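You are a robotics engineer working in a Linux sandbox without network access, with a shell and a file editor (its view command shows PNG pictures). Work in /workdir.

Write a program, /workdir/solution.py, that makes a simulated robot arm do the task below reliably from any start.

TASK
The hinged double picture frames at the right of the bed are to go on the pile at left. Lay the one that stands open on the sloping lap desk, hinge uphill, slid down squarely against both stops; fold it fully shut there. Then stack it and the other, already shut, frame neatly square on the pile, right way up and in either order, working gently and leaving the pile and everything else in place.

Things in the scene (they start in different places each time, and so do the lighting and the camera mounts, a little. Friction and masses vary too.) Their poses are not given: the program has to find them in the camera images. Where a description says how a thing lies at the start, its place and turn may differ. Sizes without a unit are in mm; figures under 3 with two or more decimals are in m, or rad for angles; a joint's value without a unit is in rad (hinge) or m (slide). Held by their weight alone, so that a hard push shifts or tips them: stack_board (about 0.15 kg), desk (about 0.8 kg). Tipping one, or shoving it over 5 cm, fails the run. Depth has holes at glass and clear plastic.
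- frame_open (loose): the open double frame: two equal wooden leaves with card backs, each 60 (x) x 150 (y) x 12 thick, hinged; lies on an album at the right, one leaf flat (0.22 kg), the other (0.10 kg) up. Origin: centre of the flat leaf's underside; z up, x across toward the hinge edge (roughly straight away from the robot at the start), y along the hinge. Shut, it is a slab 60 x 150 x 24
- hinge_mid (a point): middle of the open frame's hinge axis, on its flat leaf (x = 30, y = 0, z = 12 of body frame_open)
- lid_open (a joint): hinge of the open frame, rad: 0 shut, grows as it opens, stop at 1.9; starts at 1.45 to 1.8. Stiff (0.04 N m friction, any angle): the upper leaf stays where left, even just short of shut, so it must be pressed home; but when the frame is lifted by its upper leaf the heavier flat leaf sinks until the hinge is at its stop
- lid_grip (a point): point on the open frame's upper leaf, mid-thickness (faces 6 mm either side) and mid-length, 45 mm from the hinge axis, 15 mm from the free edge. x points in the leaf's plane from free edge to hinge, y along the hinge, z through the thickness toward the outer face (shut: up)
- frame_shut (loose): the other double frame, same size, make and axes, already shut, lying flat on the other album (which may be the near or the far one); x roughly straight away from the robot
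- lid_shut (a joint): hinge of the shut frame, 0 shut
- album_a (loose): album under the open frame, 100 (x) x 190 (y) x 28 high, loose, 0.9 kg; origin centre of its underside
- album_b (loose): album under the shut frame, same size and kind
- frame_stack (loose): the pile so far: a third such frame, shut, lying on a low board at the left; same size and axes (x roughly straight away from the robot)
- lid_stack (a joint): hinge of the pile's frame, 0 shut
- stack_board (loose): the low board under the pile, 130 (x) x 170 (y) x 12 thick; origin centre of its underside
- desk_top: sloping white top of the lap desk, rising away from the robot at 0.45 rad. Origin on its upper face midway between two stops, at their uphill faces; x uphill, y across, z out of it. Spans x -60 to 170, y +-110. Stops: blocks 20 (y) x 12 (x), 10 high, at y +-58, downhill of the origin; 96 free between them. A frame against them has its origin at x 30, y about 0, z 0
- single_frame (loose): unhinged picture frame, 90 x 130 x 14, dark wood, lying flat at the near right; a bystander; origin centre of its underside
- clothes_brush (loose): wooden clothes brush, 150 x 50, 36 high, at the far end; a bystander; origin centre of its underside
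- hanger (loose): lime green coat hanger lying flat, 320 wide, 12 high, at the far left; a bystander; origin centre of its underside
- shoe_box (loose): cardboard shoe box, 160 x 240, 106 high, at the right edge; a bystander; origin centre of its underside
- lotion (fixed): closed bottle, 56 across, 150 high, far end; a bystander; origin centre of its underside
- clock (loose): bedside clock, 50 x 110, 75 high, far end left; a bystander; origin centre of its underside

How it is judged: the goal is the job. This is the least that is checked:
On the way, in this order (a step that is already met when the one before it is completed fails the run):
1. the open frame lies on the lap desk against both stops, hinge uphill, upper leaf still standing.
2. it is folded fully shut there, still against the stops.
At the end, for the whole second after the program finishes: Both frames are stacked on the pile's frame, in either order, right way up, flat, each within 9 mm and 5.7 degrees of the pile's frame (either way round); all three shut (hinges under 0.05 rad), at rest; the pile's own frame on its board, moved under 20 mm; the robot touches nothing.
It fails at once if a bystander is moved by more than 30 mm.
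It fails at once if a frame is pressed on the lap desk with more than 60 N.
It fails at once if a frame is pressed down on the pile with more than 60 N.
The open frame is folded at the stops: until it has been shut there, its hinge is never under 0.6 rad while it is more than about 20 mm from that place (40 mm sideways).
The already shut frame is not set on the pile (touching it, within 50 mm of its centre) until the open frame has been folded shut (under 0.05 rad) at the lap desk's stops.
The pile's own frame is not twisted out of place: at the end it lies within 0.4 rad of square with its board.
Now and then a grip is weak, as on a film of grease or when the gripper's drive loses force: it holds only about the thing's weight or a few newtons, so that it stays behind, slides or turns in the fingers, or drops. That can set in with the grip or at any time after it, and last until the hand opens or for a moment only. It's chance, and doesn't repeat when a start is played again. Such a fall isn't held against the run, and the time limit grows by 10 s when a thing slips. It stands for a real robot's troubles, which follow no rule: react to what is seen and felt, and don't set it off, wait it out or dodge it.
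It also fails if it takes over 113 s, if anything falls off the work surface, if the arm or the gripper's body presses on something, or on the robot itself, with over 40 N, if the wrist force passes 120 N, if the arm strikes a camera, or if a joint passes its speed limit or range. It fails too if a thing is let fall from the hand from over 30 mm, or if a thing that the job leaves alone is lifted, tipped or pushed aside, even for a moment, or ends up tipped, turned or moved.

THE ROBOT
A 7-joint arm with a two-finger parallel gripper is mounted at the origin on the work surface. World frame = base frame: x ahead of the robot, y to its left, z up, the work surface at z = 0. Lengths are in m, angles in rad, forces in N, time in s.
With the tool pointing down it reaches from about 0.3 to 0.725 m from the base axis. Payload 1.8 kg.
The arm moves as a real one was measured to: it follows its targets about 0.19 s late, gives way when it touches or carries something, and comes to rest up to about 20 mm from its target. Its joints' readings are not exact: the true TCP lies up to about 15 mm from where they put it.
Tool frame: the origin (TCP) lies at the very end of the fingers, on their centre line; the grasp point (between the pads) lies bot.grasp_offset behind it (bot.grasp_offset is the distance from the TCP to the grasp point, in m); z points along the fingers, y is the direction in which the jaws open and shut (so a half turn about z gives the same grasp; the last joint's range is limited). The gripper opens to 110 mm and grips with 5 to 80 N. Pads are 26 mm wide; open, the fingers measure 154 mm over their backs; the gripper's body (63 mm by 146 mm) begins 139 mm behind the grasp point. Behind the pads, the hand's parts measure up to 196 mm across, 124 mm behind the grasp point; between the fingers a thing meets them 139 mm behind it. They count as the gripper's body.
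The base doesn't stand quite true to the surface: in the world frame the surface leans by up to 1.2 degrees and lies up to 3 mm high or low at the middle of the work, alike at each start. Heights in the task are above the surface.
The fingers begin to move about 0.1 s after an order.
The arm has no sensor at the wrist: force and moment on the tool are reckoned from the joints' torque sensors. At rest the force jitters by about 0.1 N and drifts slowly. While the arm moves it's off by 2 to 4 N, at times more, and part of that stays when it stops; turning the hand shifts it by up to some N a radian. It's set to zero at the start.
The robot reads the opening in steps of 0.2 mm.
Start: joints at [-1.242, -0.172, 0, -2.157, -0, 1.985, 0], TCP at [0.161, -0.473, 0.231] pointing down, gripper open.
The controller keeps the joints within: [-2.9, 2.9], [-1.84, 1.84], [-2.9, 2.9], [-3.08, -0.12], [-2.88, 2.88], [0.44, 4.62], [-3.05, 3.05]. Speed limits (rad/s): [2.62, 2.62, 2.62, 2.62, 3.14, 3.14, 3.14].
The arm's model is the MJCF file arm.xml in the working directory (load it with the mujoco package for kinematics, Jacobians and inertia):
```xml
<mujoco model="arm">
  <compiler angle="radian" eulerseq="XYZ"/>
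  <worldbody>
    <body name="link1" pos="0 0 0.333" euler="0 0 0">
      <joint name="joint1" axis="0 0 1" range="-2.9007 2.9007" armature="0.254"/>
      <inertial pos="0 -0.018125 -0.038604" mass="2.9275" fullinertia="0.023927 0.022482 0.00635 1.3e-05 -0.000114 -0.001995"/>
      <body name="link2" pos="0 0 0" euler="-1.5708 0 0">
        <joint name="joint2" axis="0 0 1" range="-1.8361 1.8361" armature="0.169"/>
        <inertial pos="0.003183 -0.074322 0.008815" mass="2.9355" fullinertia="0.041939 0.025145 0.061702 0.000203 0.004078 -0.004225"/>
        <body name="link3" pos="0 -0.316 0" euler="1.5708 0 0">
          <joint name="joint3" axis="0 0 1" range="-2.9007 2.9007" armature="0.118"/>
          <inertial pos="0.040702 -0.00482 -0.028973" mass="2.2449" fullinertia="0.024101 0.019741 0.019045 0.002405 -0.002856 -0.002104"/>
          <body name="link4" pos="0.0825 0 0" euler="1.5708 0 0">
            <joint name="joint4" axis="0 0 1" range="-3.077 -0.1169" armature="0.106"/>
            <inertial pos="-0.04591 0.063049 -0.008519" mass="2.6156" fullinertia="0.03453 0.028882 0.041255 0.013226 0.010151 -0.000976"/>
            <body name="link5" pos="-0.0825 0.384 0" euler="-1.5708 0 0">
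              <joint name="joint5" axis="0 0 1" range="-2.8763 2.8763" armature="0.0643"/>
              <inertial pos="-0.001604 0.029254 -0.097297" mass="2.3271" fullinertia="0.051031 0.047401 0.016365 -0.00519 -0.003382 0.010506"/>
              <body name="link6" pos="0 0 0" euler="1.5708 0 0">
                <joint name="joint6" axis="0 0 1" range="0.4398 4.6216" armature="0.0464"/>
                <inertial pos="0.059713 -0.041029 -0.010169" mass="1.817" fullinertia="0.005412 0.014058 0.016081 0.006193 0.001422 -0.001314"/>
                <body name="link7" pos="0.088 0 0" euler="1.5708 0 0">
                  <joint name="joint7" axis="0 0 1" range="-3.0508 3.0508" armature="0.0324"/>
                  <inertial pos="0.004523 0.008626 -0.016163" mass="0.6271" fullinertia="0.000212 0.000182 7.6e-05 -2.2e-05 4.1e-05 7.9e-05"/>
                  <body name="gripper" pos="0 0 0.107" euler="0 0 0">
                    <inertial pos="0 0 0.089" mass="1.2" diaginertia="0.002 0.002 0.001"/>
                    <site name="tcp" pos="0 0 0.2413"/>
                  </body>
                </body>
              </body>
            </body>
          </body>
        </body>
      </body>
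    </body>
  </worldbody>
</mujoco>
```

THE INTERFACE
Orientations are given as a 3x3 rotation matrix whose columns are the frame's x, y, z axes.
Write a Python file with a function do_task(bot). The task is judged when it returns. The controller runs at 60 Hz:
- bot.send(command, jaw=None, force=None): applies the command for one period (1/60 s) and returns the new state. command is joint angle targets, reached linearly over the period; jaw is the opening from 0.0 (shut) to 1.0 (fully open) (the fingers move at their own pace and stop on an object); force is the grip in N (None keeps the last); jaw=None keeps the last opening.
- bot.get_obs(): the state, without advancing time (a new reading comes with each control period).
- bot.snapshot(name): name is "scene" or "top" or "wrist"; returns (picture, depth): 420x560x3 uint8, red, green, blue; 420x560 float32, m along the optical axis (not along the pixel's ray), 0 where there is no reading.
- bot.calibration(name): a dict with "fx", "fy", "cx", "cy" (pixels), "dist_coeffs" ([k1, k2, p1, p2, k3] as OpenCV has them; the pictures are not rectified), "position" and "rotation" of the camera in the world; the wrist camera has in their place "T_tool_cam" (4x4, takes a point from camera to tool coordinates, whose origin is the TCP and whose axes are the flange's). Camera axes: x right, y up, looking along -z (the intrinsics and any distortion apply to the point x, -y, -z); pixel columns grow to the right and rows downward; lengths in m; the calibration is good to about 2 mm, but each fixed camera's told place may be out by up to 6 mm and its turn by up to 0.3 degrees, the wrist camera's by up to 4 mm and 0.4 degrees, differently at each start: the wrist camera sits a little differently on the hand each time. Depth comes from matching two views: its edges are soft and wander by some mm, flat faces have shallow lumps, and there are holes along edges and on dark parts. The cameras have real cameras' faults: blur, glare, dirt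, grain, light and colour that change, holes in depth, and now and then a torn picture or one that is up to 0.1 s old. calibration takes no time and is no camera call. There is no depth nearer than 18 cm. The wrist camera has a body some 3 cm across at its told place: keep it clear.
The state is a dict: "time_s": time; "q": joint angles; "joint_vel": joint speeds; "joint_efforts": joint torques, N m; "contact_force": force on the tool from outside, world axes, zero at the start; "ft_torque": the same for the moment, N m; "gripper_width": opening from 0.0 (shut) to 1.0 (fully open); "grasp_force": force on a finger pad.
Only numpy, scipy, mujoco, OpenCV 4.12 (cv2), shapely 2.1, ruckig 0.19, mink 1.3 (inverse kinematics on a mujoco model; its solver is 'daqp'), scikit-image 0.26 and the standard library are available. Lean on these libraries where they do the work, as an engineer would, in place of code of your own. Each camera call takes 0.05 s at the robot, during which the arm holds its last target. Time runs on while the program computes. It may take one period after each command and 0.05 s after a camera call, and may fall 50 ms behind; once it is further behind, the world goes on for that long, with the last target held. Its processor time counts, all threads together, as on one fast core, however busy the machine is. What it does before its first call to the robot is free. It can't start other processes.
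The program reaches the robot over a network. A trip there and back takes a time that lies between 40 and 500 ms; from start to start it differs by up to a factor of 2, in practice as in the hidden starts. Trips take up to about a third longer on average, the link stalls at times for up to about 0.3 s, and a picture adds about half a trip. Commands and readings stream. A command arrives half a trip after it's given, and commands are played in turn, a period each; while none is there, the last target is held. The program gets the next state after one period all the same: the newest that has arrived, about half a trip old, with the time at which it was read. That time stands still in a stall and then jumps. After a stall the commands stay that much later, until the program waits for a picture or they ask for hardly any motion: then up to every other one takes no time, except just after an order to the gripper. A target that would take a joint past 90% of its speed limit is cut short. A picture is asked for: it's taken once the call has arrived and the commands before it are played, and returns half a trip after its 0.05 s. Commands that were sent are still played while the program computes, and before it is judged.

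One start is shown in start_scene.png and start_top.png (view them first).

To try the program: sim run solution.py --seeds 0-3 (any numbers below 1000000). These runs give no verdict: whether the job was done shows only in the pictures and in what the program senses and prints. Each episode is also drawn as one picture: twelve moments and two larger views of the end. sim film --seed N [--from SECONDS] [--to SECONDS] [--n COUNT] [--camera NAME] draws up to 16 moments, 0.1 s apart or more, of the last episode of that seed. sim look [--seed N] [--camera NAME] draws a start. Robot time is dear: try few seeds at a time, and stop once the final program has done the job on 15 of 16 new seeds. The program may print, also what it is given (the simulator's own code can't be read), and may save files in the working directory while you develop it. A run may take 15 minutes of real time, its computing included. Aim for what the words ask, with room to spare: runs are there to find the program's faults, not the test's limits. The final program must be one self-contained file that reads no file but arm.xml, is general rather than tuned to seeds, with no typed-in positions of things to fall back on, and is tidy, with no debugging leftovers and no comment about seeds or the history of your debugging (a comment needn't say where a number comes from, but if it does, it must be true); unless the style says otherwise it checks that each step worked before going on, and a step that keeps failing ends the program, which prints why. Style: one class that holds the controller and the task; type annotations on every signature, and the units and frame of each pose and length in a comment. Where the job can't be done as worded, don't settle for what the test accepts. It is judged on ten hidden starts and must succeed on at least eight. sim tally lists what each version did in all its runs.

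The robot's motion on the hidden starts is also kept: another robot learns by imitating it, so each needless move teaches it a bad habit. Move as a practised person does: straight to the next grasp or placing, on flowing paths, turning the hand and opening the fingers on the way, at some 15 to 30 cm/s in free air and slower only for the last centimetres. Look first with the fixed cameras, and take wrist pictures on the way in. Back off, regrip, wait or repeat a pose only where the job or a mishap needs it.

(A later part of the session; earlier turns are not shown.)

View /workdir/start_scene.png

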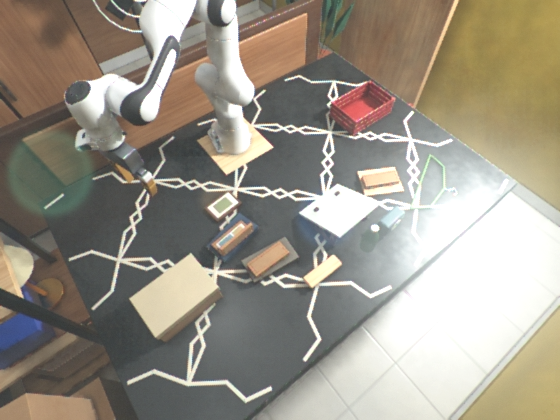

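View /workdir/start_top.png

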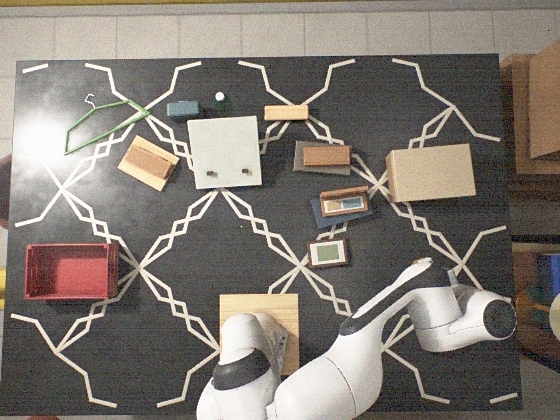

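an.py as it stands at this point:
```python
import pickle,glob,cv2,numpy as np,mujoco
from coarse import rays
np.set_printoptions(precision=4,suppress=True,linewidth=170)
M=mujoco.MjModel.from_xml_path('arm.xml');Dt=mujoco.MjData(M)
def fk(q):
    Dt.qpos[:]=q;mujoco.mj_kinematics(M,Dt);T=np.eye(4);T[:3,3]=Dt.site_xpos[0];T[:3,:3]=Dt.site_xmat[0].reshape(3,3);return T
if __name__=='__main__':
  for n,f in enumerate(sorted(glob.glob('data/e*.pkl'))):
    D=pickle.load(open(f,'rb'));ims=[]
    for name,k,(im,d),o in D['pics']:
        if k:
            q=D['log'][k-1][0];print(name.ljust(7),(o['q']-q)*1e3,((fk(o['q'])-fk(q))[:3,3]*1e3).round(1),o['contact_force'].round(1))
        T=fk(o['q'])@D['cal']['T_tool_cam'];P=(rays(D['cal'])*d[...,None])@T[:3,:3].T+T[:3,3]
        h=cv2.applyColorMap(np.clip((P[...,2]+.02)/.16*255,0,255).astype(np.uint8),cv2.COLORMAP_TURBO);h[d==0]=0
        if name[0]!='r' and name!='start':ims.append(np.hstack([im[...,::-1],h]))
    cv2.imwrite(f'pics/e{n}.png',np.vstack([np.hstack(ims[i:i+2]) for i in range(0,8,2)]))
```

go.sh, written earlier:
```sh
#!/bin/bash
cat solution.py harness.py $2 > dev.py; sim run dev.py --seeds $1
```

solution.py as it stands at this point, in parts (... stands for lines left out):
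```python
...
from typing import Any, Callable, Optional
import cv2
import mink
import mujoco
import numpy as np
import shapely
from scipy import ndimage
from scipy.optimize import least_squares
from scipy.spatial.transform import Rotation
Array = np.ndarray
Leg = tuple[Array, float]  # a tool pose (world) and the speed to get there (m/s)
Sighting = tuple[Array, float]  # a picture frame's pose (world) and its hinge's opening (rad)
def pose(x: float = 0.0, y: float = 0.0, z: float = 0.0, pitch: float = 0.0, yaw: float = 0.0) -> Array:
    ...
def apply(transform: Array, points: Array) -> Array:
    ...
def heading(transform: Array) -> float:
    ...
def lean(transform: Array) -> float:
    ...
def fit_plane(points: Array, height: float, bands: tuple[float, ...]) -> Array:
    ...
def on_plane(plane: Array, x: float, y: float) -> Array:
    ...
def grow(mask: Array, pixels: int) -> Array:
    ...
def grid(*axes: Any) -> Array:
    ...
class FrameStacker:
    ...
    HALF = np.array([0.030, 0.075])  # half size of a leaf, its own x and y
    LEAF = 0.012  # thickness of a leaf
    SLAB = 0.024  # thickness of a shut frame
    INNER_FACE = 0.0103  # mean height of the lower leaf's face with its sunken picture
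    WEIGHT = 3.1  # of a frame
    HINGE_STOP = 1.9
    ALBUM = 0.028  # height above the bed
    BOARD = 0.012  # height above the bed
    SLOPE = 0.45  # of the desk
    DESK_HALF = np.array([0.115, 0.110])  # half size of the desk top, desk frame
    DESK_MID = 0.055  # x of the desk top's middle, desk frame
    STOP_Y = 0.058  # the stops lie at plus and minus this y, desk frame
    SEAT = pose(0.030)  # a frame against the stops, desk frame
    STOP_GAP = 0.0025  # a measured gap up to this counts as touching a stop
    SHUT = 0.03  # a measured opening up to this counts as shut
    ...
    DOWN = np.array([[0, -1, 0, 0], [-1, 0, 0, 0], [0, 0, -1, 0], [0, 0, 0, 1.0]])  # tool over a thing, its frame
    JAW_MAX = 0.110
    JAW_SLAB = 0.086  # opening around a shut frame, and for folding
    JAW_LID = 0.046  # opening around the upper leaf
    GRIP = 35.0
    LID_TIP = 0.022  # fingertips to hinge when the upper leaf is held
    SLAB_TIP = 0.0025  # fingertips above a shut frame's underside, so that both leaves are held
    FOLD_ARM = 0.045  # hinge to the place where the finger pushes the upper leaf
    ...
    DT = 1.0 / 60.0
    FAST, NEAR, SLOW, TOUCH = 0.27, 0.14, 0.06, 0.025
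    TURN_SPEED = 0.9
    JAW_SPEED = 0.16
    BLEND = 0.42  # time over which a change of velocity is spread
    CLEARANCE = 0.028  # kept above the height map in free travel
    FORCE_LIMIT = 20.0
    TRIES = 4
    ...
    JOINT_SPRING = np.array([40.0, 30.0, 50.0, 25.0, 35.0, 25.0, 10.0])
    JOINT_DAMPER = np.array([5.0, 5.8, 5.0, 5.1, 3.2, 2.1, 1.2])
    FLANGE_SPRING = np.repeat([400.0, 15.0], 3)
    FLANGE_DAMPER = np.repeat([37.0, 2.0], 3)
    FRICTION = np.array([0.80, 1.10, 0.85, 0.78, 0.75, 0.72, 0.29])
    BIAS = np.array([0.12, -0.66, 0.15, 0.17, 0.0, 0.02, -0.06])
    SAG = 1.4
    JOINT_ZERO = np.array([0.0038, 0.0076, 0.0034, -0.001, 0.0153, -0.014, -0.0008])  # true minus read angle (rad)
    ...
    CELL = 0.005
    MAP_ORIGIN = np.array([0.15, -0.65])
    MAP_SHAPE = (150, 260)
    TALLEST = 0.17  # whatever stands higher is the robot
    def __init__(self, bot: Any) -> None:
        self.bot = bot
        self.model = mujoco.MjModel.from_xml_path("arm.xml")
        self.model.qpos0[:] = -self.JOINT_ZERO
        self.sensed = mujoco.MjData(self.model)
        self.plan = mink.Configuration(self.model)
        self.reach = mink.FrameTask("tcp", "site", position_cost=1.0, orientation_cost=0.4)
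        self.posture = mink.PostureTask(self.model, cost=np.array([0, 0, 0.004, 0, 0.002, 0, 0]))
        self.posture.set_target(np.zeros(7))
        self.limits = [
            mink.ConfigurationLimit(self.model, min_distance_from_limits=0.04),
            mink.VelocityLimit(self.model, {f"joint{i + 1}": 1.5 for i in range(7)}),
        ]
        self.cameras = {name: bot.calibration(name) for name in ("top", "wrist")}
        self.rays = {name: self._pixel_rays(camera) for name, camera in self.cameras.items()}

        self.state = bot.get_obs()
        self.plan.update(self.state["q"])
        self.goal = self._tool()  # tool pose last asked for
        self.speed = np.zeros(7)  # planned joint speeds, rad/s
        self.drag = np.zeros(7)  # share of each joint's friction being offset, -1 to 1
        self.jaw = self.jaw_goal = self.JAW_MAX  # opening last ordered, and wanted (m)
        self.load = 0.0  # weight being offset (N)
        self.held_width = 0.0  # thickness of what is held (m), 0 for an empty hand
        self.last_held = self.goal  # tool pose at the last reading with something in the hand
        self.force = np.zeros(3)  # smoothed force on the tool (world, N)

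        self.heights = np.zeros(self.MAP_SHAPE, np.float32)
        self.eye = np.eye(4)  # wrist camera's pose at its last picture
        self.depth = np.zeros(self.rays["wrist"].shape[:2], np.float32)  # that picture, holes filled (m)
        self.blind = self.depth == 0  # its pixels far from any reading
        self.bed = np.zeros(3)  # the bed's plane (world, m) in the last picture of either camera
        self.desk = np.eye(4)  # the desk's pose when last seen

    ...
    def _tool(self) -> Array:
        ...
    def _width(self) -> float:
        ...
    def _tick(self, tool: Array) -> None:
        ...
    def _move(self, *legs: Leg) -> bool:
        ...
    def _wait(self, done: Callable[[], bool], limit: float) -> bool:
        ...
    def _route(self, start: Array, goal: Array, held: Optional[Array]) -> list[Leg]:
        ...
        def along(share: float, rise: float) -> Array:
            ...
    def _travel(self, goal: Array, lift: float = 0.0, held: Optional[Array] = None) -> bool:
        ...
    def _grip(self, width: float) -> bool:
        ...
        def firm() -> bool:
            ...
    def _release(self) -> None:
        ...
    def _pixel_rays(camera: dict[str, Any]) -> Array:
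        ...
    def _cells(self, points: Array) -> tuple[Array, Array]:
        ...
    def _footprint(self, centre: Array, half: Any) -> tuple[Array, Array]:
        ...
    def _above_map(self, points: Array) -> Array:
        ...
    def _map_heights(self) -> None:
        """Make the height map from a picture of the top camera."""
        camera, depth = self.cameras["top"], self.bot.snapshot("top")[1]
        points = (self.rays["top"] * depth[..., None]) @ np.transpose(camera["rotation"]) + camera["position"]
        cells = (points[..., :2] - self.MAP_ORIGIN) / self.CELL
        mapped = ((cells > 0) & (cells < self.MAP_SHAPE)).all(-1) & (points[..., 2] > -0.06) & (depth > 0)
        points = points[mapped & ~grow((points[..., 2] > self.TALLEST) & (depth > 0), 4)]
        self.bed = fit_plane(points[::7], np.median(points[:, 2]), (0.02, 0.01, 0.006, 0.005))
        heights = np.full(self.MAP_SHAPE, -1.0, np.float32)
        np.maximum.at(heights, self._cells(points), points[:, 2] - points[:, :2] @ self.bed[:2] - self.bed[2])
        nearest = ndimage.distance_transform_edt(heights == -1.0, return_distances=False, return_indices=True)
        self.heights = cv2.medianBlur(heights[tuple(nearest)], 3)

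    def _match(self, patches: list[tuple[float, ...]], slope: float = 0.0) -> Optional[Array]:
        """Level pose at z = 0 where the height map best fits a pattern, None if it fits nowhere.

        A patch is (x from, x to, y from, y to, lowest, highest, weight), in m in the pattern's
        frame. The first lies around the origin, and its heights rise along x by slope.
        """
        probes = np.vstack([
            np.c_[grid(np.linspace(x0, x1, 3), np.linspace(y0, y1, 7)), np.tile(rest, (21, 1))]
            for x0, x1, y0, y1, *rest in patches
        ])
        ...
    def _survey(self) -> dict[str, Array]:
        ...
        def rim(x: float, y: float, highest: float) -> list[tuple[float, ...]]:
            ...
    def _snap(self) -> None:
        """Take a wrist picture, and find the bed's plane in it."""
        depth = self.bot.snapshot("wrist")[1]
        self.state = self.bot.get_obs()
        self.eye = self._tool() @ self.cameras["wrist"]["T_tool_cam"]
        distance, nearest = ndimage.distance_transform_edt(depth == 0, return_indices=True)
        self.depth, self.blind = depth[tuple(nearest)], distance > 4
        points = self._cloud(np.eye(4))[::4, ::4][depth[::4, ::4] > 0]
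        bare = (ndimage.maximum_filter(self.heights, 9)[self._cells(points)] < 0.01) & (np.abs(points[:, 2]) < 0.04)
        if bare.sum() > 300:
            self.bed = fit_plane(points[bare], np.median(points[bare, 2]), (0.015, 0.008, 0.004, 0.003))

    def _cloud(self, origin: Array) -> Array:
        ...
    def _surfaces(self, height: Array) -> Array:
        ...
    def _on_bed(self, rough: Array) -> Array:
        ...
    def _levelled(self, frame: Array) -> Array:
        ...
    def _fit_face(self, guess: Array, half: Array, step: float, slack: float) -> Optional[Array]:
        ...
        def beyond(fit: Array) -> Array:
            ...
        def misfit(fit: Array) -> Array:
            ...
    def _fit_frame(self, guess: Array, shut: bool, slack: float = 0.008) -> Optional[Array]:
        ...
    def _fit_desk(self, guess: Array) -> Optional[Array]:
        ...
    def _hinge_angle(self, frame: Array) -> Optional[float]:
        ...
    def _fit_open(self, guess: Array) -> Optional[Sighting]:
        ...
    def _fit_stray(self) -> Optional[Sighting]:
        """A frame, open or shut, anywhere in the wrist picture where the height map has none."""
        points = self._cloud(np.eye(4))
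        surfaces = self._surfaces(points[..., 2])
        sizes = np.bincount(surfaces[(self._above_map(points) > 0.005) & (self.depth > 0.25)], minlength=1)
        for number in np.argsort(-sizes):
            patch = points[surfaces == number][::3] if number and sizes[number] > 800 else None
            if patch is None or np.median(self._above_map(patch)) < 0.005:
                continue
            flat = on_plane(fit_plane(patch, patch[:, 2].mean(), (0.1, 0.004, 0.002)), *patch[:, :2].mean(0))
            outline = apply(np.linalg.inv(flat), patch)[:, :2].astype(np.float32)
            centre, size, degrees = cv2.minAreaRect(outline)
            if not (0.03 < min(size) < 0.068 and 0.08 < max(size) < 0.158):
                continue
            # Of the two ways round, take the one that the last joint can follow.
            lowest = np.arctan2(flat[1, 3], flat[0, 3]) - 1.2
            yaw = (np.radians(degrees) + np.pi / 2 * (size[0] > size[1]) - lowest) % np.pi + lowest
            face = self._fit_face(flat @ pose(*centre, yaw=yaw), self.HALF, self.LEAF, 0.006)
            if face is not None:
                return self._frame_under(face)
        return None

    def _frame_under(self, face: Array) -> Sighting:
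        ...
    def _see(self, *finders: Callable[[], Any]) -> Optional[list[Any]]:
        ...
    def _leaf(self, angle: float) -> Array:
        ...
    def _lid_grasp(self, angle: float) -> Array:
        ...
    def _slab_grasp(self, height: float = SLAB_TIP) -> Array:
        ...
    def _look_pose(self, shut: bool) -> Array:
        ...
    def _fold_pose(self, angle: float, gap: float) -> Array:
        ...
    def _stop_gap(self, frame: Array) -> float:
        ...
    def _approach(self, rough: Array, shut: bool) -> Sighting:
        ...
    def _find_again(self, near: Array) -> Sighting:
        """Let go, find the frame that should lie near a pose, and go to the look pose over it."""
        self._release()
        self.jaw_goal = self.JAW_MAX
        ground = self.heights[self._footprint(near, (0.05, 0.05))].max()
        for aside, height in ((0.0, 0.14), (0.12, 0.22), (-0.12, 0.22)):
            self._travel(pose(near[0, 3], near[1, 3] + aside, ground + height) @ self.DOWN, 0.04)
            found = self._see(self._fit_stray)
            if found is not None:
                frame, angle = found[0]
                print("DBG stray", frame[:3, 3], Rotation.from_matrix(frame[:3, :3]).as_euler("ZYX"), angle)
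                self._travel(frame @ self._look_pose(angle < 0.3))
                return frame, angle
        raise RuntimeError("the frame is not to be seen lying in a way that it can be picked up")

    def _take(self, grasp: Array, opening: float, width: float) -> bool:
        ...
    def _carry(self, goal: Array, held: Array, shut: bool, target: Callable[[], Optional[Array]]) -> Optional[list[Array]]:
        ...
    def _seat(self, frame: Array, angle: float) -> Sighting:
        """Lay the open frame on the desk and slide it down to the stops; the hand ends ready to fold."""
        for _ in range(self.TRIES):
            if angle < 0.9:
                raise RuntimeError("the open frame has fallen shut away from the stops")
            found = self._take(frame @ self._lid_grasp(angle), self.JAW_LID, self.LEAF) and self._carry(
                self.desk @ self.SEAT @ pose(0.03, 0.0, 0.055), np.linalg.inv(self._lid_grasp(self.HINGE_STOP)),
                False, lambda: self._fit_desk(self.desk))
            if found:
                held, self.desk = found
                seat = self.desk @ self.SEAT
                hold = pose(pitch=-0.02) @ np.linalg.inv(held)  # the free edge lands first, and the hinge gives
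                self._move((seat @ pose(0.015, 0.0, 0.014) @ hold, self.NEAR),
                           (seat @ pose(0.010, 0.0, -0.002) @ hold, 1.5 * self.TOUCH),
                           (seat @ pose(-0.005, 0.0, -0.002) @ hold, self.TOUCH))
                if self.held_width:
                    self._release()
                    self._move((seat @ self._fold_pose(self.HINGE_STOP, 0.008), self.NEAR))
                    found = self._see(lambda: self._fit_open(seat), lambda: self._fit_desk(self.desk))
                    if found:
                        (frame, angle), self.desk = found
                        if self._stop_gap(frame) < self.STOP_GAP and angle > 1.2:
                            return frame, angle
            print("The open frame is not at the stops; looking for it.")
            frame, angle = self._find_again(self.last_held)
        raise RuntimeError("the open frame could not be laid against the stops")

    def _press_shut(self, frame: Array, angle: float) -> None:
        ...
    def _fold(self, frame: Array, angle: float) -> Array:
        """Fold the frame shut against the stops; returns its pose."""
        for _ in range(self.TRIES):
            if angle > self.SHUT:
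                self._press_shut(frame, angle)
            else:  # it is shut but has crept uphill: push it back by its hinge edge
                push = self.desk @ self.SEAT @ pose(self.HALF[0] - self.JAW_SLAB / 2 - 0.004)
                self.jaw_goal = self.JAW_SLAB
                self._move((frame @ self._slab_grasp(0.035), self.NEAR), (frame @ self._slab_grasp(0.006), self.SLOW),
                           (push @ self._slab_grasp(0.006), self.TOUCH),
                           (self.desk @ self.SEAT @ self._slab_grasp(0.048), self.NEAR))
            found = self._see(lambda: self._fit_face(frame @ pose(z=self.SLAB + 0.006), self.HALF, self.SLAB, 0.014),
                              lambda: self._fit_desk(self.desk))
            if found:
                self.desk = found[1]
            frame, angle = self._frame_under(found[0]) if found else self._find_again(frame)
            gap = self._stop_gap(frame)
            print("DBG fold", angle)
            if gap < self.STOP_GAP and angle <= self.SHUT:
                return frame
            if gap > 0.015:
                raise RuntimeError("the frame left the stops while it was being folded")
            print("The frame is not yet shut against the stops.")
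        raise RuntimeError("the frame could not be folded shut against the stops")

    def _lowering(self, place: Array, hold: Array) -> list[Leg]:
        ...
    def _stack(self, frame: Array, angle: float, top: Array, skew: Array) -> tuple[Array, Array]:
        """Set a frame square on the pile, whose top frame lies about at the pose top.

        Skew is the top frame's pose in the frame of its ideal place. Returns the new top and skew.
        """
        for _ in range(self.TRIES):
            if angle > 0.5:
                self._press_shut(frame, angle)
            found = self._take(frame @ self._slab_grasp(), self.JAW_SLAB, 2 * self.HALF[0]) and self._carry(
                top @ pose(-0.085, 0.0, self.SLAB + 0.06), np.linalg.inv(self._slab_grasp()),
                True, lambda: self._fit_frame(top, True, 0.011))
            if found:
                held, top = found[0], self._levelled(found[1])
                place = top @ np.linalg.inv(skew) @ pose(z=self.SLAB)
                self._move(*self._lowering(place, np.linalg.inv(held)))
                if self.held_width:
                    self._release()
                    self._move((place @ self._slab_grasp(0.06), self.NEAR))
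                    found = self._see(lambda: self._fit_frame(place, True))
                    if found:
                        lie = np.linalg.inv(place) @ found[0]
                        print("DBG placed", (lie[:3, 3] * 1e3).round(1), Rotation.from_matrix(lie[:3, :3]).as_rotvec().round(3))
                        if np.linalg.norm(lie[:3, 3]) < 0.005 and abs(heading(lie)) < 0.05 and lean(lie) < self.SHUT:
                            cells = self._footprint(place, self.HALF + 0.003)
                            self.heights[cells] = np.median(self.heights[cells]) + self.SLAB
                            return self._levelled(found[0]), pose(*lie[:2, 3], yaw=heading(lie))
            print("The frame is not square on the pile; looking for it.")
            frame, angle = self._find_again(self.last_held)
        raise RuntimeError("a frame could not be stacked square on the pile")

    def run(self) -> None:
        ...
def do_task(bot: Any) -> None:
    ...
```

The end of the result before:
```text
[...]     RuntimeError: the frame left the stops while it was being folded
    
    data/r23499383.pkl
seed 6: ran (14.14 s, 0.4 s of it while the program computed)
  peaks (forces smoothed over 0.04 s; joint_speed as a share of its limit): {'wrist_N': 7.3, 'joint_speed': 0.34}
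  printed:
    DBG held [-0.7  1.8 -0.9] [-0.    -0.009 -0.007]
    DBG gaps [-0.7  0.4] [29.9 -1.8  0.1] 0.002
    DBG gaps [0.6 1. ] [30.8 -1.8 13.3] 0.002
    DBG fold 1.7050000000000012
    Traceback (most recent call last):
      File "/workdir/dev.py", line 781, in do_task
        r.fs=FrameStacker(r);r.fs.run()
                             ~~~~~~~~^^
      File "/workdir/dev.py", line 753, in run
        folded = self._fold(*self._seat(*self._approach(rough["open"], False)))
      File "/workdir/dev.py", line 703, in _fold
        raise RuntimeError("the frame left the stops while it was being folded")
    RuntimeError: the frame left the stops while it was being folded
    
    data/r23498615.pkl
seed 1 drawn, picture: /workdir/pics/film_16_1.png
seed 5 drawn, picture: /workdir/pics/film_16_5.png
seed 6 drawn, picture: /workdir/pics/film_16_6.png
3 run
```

```bash
cd /workdir; cat > ed.py <<'E'
s=open('/workdir/solution.py').read()
def rep(a,b,n=1):
    global s
    assert s.count(a)==n,(a,s.count(a))
    s=s.replace(a,b)
def between(a,b,new):
    global s
    i=s.index(a);j=s.index(b,i);s=s[:i]+new+s[j:]
def save(): open('/workdir/solution.py','w').write(s)
E
python - <<'E'
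from ed import *
rep('''        self.depth, self.blind = depth[tuple(nearest)], distance > 4
''','''        self.depth = depth[tuple(nearest)]
        x, y, z = np.moveaxis(self._cloud(self._tool()), -1, 0)
        fingers = (np.abs(x) < 0.02) & (np.abs(y) > self._width() / 2 - 0.002) & (z < -0.003) & (self.depth < 0.235)
        self.blind = (distance > 4) | (grow(fingers, 4) & (not self.held_width))
''')
rep("# its pixels far from any reading","# its pixels that are far from any reading, or show the empty fingers")
save()
E
cat > off.py <<'E'
import sys,time
from an import *
from solution import *
class Rp:
    def __init__(s,D): s.D=D;s.p=0;s.o=D['pics'][0][3]
    def calibration(s,n): return s.D['cal' if n=='wrist' else 'top']
    def get_obs(s): return s.o
    def snapshot(s,n):
        p=s.D['pics'][s.p];s.o=p[3];return p[2]
def sh(T): return None if T is None else (np.r_[T[:3,3]*1e3].round(1).tolist(),Rotation.from_matrix(T[:3,:3]).as_euler('ZYX').round(3).tolist())
if __name__=='__main__':
  for f in sys.argv[1:]:
    D=pickle.load(open(f,'rb'));b=Rp(D);F=FrameStacker(b);r=F._survey();F.desk=F._on_bed(r['desk']);print(f)
    for k,c in (('open',F._footprint(r['open']@pose(.016),(.06,.093))),('shut',F._footprint(r['shut'],(.045,.093)))):
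        F.heights[c]=np.minimum(F.heights[c],F.ALBUM)
    for i in range(1,len(D['pics'])):
        b.p=i;t=time.time();F._snap();t1=time.time()
        if i in(2,3,4): print('   desk',sh(F._fit_desk(F.desk)))
        if i in (2,5,8):continue
        t2=time.time();x=F._fit_stray();print(i,x and (sh(x[0]),round(x[1],3)),round(t1-t,3),round(time.time()-t2,3))
E
python off.py data/r23498725.pkl data/r23499383.pkl data/r23169104.pkl data/r23168414.pkl data/r23088429.pkl
```

```text
data/r23498725.pkl
1 (([371.3, -237.2, 25.0], [-0.444, -0.014, 0.01]), 0.0) 0.024 0.062
   desk ([436.8, 104.2, 56.3], [-0.064, -0.46, 0.008])
   desk ([435.3, 106.7, 55.8], [-0.061, -0.458, 0.006])
3 None 0.024 0.025
   desk ([435.1, 107.2, 55.0], [-0.063, -0.457, 0.007])
4 (([462.2, 101.8, 67.9], [-0.058, -0.457, 0.004]), 0.001) 0.021 0.05
data/r23499383.pkl
1 (([569.6, -295.9, 24.4], [-0.323, -0.008, 0.005]), 1.615) 0.023 0.052
   desk ([418.5, 122.0, 53.0], [-0.069, -0.458, 0.005])
   desk ([417.5, 123.4, 52.6], [-0.068, -0.456, 0.004])
3 None 0.022 0.025
   desk ([418.6, 124.1, 50.3], [-0.068, -0.454, 0.005])
4 (([446.1, 119.5, 63.2], [-0.073, -0.458, 0.007]), 0.004) 0.021 0.052
data/r23169104.pkl
1 (([340.7, -306.1, 22.8], [-0.572, -0.001, 0.01]), 1.685) 0.024 0.084
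   desk ([528.0, 102.7, 53.5], [0.002, -0.454, 0.002])
   desk ([528.3, 103.5, 53.1], [0.003, -0.455, 0.004])
3 None 0.02 0.019
   desk ([530.2, 103.8, 52.1], [0.005, -0.454, 0.005])
4 (([558.1, 100.9, 65.2], [0.008, -0.458, 0.004]), 0.004) 0.019 0.042
6 (([425.7, 311.2, 33.1], [0.273, -0.006, 0.002]), 0.0) 0.019 0.045
7 (([556.7, -183.6, 24.2], [0.278, -0.01, 0.002]), 0.0) 0.021 0.047
9 (([428.3, 310.3, 57.1], [0.262, -0.009, 0.002]), 0.0) 0.024 0.052
data/r23168414.pkl
1 (([438.6, -362.2, 22.2], [-0.417, -0.01, 0.009]), 1.765) 0.021 0.107
   desk ([560.3, -34.7, 52.6], [0.137, -0.462, 0.004])
   desk ([559.5, -33.2, 52.1], [0.14, -0.46, 0.005])
3 None 0.026 0.023
   desk ([561.9, -34.0, 51.5], [0.14, -0.459, 0.003])
4 (([590.0, -33.8, 64.7], [0.144, -0.459, 0.001]), 0.0) 0.02 0.046
6 (([593.1, 225.7, 33.4], [0.051, -0.01, 0.006]), 0.0) 0.021 0.046
7 (([622.0, -295.4, 23.8], [0.232, -0.014, 0.004]), 0.0) 0.02 0.044
9 (([594.1, 225.1, 57.4], [0.059, -0.013, 0.006]), 0.0) 0.02 0.046
data/r23088429.pkl
1 (([404.9, -298.0, 26.0], [-0.027, -0.018, 0.005]), 1.65) 0.021 0.051
   desk ([513.0, 43.7, 56.1], [-0.111, -0.462, 0.007])
   desk ([512.4, 45.0, 55.8], [-0.106, -0.463, 0.005])
3 None 0.023 0.024
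   desk ([513.3, 45.3, 54.4], [-0.105, -0.462, 0.005])
4 (([540.4, 38.4, 67.8], [-0.106, -0.462, 0.005]), 0.0) 0.02 0.051
6 (([507.4, 357.6, 37.2], [-0.016, -0.015, 0.005]), 0.0) 0.022 0.051
7 (([579.0, -251.9, 27.3], [0.236, -0.017, 0.004]), 0.0) 0.021 0.049
9 (([509.0, 357.0, 61.2], [-0.029, -0.019, 0.005]), 0.0) 0.023 0.052
```

```bash
cd /workdir; python - <<'E'
from ed import *
rep("(grow(fingers, 4) & (not self.held_width))","grow(fingers, 4)")
rep("or show the empty fingers","or show the fingers")
rep("surfaces[(self._above_map(points) > 0.005) & (self.depth > 0.25)]","surfaces[self._above_map(points) > 0.005]")
save()
E
python off.py data/r23169104.pkl data/r23088429.pkl | grep '^3'; ./go.sh 1,5,6
```

```text
3 None 0.019 0.022
3 None 0.021 0.033
seed 1: ran (33.62 s, 0.53 s of it while the program computed)
  peaks (forces smoothed over 0.04 s; joint_speed as a share of its limit): {'wrist_N': 10.59, 'joint_speed': 0.35}
  printed:
    DBG held [ 3.1  1.1 -1.4] [0.001 0.009 0.   ]
    DBG gaps [-0.1  0.9] [30.4 -4.4 -0. ] 0.002
    DBG gaps [0.4 0.3] [30.4 -3.6 -0.5] 0.0
    DBG fold 0.0026168561751231706
    DBG held [ 2.2 -0.1  1.8] [ 0.003 -0.003 -0.004]
    DBG placed [-0.8 -1.1 -0. ] [-0.002 -0.002 -0.004]
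    DBG held [ 2.4 -1.9 -0. ] [ 0.001 -0.002  0.   ]
    DBG placed [-0.3 -0.3  0.2] [ 0.    -0.004  0.006]
    Done: the frame is folded and both are on the pile.
    data/r23613837.pkl
seed 5: ran (34.55 s, 0.59 s of it while the program computed)
  peaks (forces smoothed over 0.04 s; joint_speed as a share of its limit): {'wrist_N': 9.08, 'joint_speed': 0.37}
  printed:
    DBG held [-0.3  1.6 -0.4] [-0.001 -0.005 -0.007]
    DBG gaps [-1.1 -0.7] [29.1 -2.9 -0. ] 0.006
    DBG gaps [0.5 0.9] [30.7 -2.2 -0.4] 0.0
    DBG fold 0.0
    DBG held [-1.6  0.4 -0.5] [ 0.003  0.001 -0.001]
    DBG placed [-1.2 -2.1  0.8] [ 0.001 -0.001 -0.004]
    DBG held [-1.1 -0.7 -0.7] [ 0.    -0.003 -0.006]
    DBG placed [-1.5 -1.8  0.5] [ 0.001 -0.005 -0.004]
    Done: the frame is folded and both are on the pile.
    data/r23614482.pkl
seed 6: ran (34.16 s, 0.85 s of it while the program computed)
  peaks (forces smoothed over 0.04 s; joint_speed as a share of its limit): {'wrist_N': 7.45, 'joint_speed': 0.34}
  printed:
    DBG held [-0.6  1.2 -1. ] [-0.    -0.006 -0.003]
    DBG gaps [-0.8  0.8] [30.  -2.   0.1] 0.005
    DBG gaps [0.5 1. ] [30.8 -1.8 -0.4] 0.0
    DBG fold 0.0003482272889438757
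    DBG held [-1.8 -0.7  1.5] [-0.002 -0.001 -0.001]
    DBG placed [-0.2 -0.9  0. ] [-0.    -0.001  0.006]
    DBG held [-1.6 -1.7 -0.7] [ 0.    -0.003 -0.001]
    DBG placed [-0.  -0.6 -0.6] [-0.002 -0.002 -0.004]
    Done: the frame is folded and both are on the pile.
    data/r23613434.pkl
seed 1 drawn, picture: /workdir/pics/film_19_1.png
seed 5 drawn, picture: /workdir/pics/film_19_5.png
seed 6 drawn, picture: /workdir/pics/film_19_6.png
3 run
```

```bash
cd /workdir; python - <<'E'
from ed import *
rep("0.03 < min(size) < 0.068","0.03 < min(size) < 0.077")
rep('''        self.heights = cv2.medianBlur(heights[tuple(nearest)], 3)
''','''        self.heights = cv2.medianBlur(heights[tuple(nearest)], 3)

    def _chart(self, face: Array, half: Array) -> None:
        """Put a rectangular top face with this pose and half size (m) into the height map."""
        points = apply(face, grid(*[np.arange(-size, size, self.CELL / 2) for size in half], [0.0]))
        self.heights[self._cells(points)] += self._above_map(points)

    def _note_desk(self, desk: Array) -> None:
        """Keep the desk's newly seen pose."""
        self.desk = desk
        self._chart(desk @ pose(self.DESK_MID), self.DESK_HALF)
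''')
rep('''                return {
                    "desk"''','''                self.heights[self.heights < 0.008] = 0.0
                return {
                    "desk"''')
rep('''                held, self.desk = found
''','''                held = found[0]
                self._note_desk(found[1])
''')
rep('''                        (frame, angle), self.desk = found
''','''                        frame, angle = found[0]
                        self._note_desk(found[1])
''')
rep("                self.desk = found[1]\n","                self._note_desk(found[1])\n")
rep('''                            cells = self._footprint(place, self.HALF + 0.003)
                            self.heights[cells] = np.median(self.heights[cells]) + self.SLAB
''','''                            self._chart(found[0] @ pose(z=self.SLAB), self.HALF)
''')
rep('''                place = top @ np.linalg.inv(skew)''','''                self._chart(top @ pose(z=self.SLAB), self.HALF)
                place = top @ np.linalg.inv(skew)''')
save()
E
cat > inj.sh <<'E'
#!/bin/bash
cat > hook.py <<F
PLAN=$2
_st=dict(n=-1,prev=0,t0=0,w=0)
def HOOK(r,jaw,force):
    h=r.fs.held_width;k=len(r.log)
    if h and not _st['prev']: _st.update(n=_st['n']+1,t0=k,w=h)
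    _st['prev']=h
    if _st['n'] in PLAN:
        a,n=PLAN[_st['n']];a=int(a*60)+_st['t0']
        if k==a: print('INJECT',_st['n'],r.b.get_obs()['time_s'])
        if a<=k<a+n: return (_st['w']+.002)/.11,35
        if k==a+n and r.fs.jaw_goal==0: return 0.,35
    return jaw,force
F
./go.sh $1 hook.py
E
chmod +x inj.sh; ./inj.sh 7 "{0:(0,50),2:(0.9,3),3:(1.0,25)}"; python tr.py
```

View /workdir/pics/w.png

```text
seed 7: ran (46.44 s, 0.4 s of it while the program computed)
  peaks (forces smoothed over 0.04 s; joint_speed as a share of its limit): {'wrist_N': 9.48, 'joint_speed': 0.32}
  printed:
    INJECT 0 4.5917
    The open frame is not at the stops; looking for it.
    DBG stray [ 0.4708 -0.2559  0.0245] [-0.2377 -0.0062  0.0092] 1.7150000000000012
    DBG held [ 1.1 -1.1 -0.1] [0.001 0.008 0.006]
    DBG gaps [-0.7  0.7] [30.  -2.9  0.2] 0.004
    DBG gaps [0.6 0.8] [30.7 -2.3 -0.3] 0.001
    DBG fold 0.0023722270428931116
    INJECT 2 22.0417
    DBG held [-0.6  0.8 -3. ] [0.003 0.072 0.002]
    DBG placed [-0.8 -1.1  0.8] [ 0.001 -0.001 -0.003]
    INJECT 3 32.8083
    The frame is not square on the pile; looking for it.
    DBG stray [ 0.3658 -0.1332  0.0048] [0.4874 0.21   0.0418] 0.0
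    DBG held [ 0.5 -1.  -0.2] [ 0.002 -0.008  0.002]
    DBG placed [-0.3 -0.4  0.4] [ 0.    -0.002 -0.006]
    Done: the frame is folded and both are on the pile.
    data/r23746872.pkl
seed 7 drawn, picture: /workdir/pics/film_20_7.png
1 run
delay 20 T 44.3417 [0.0, 1.9, 6.7, 11.2, 13.9, 16.9, 20.1, 22.9, 26.0, 31.4, 36.7, 39.5]
```

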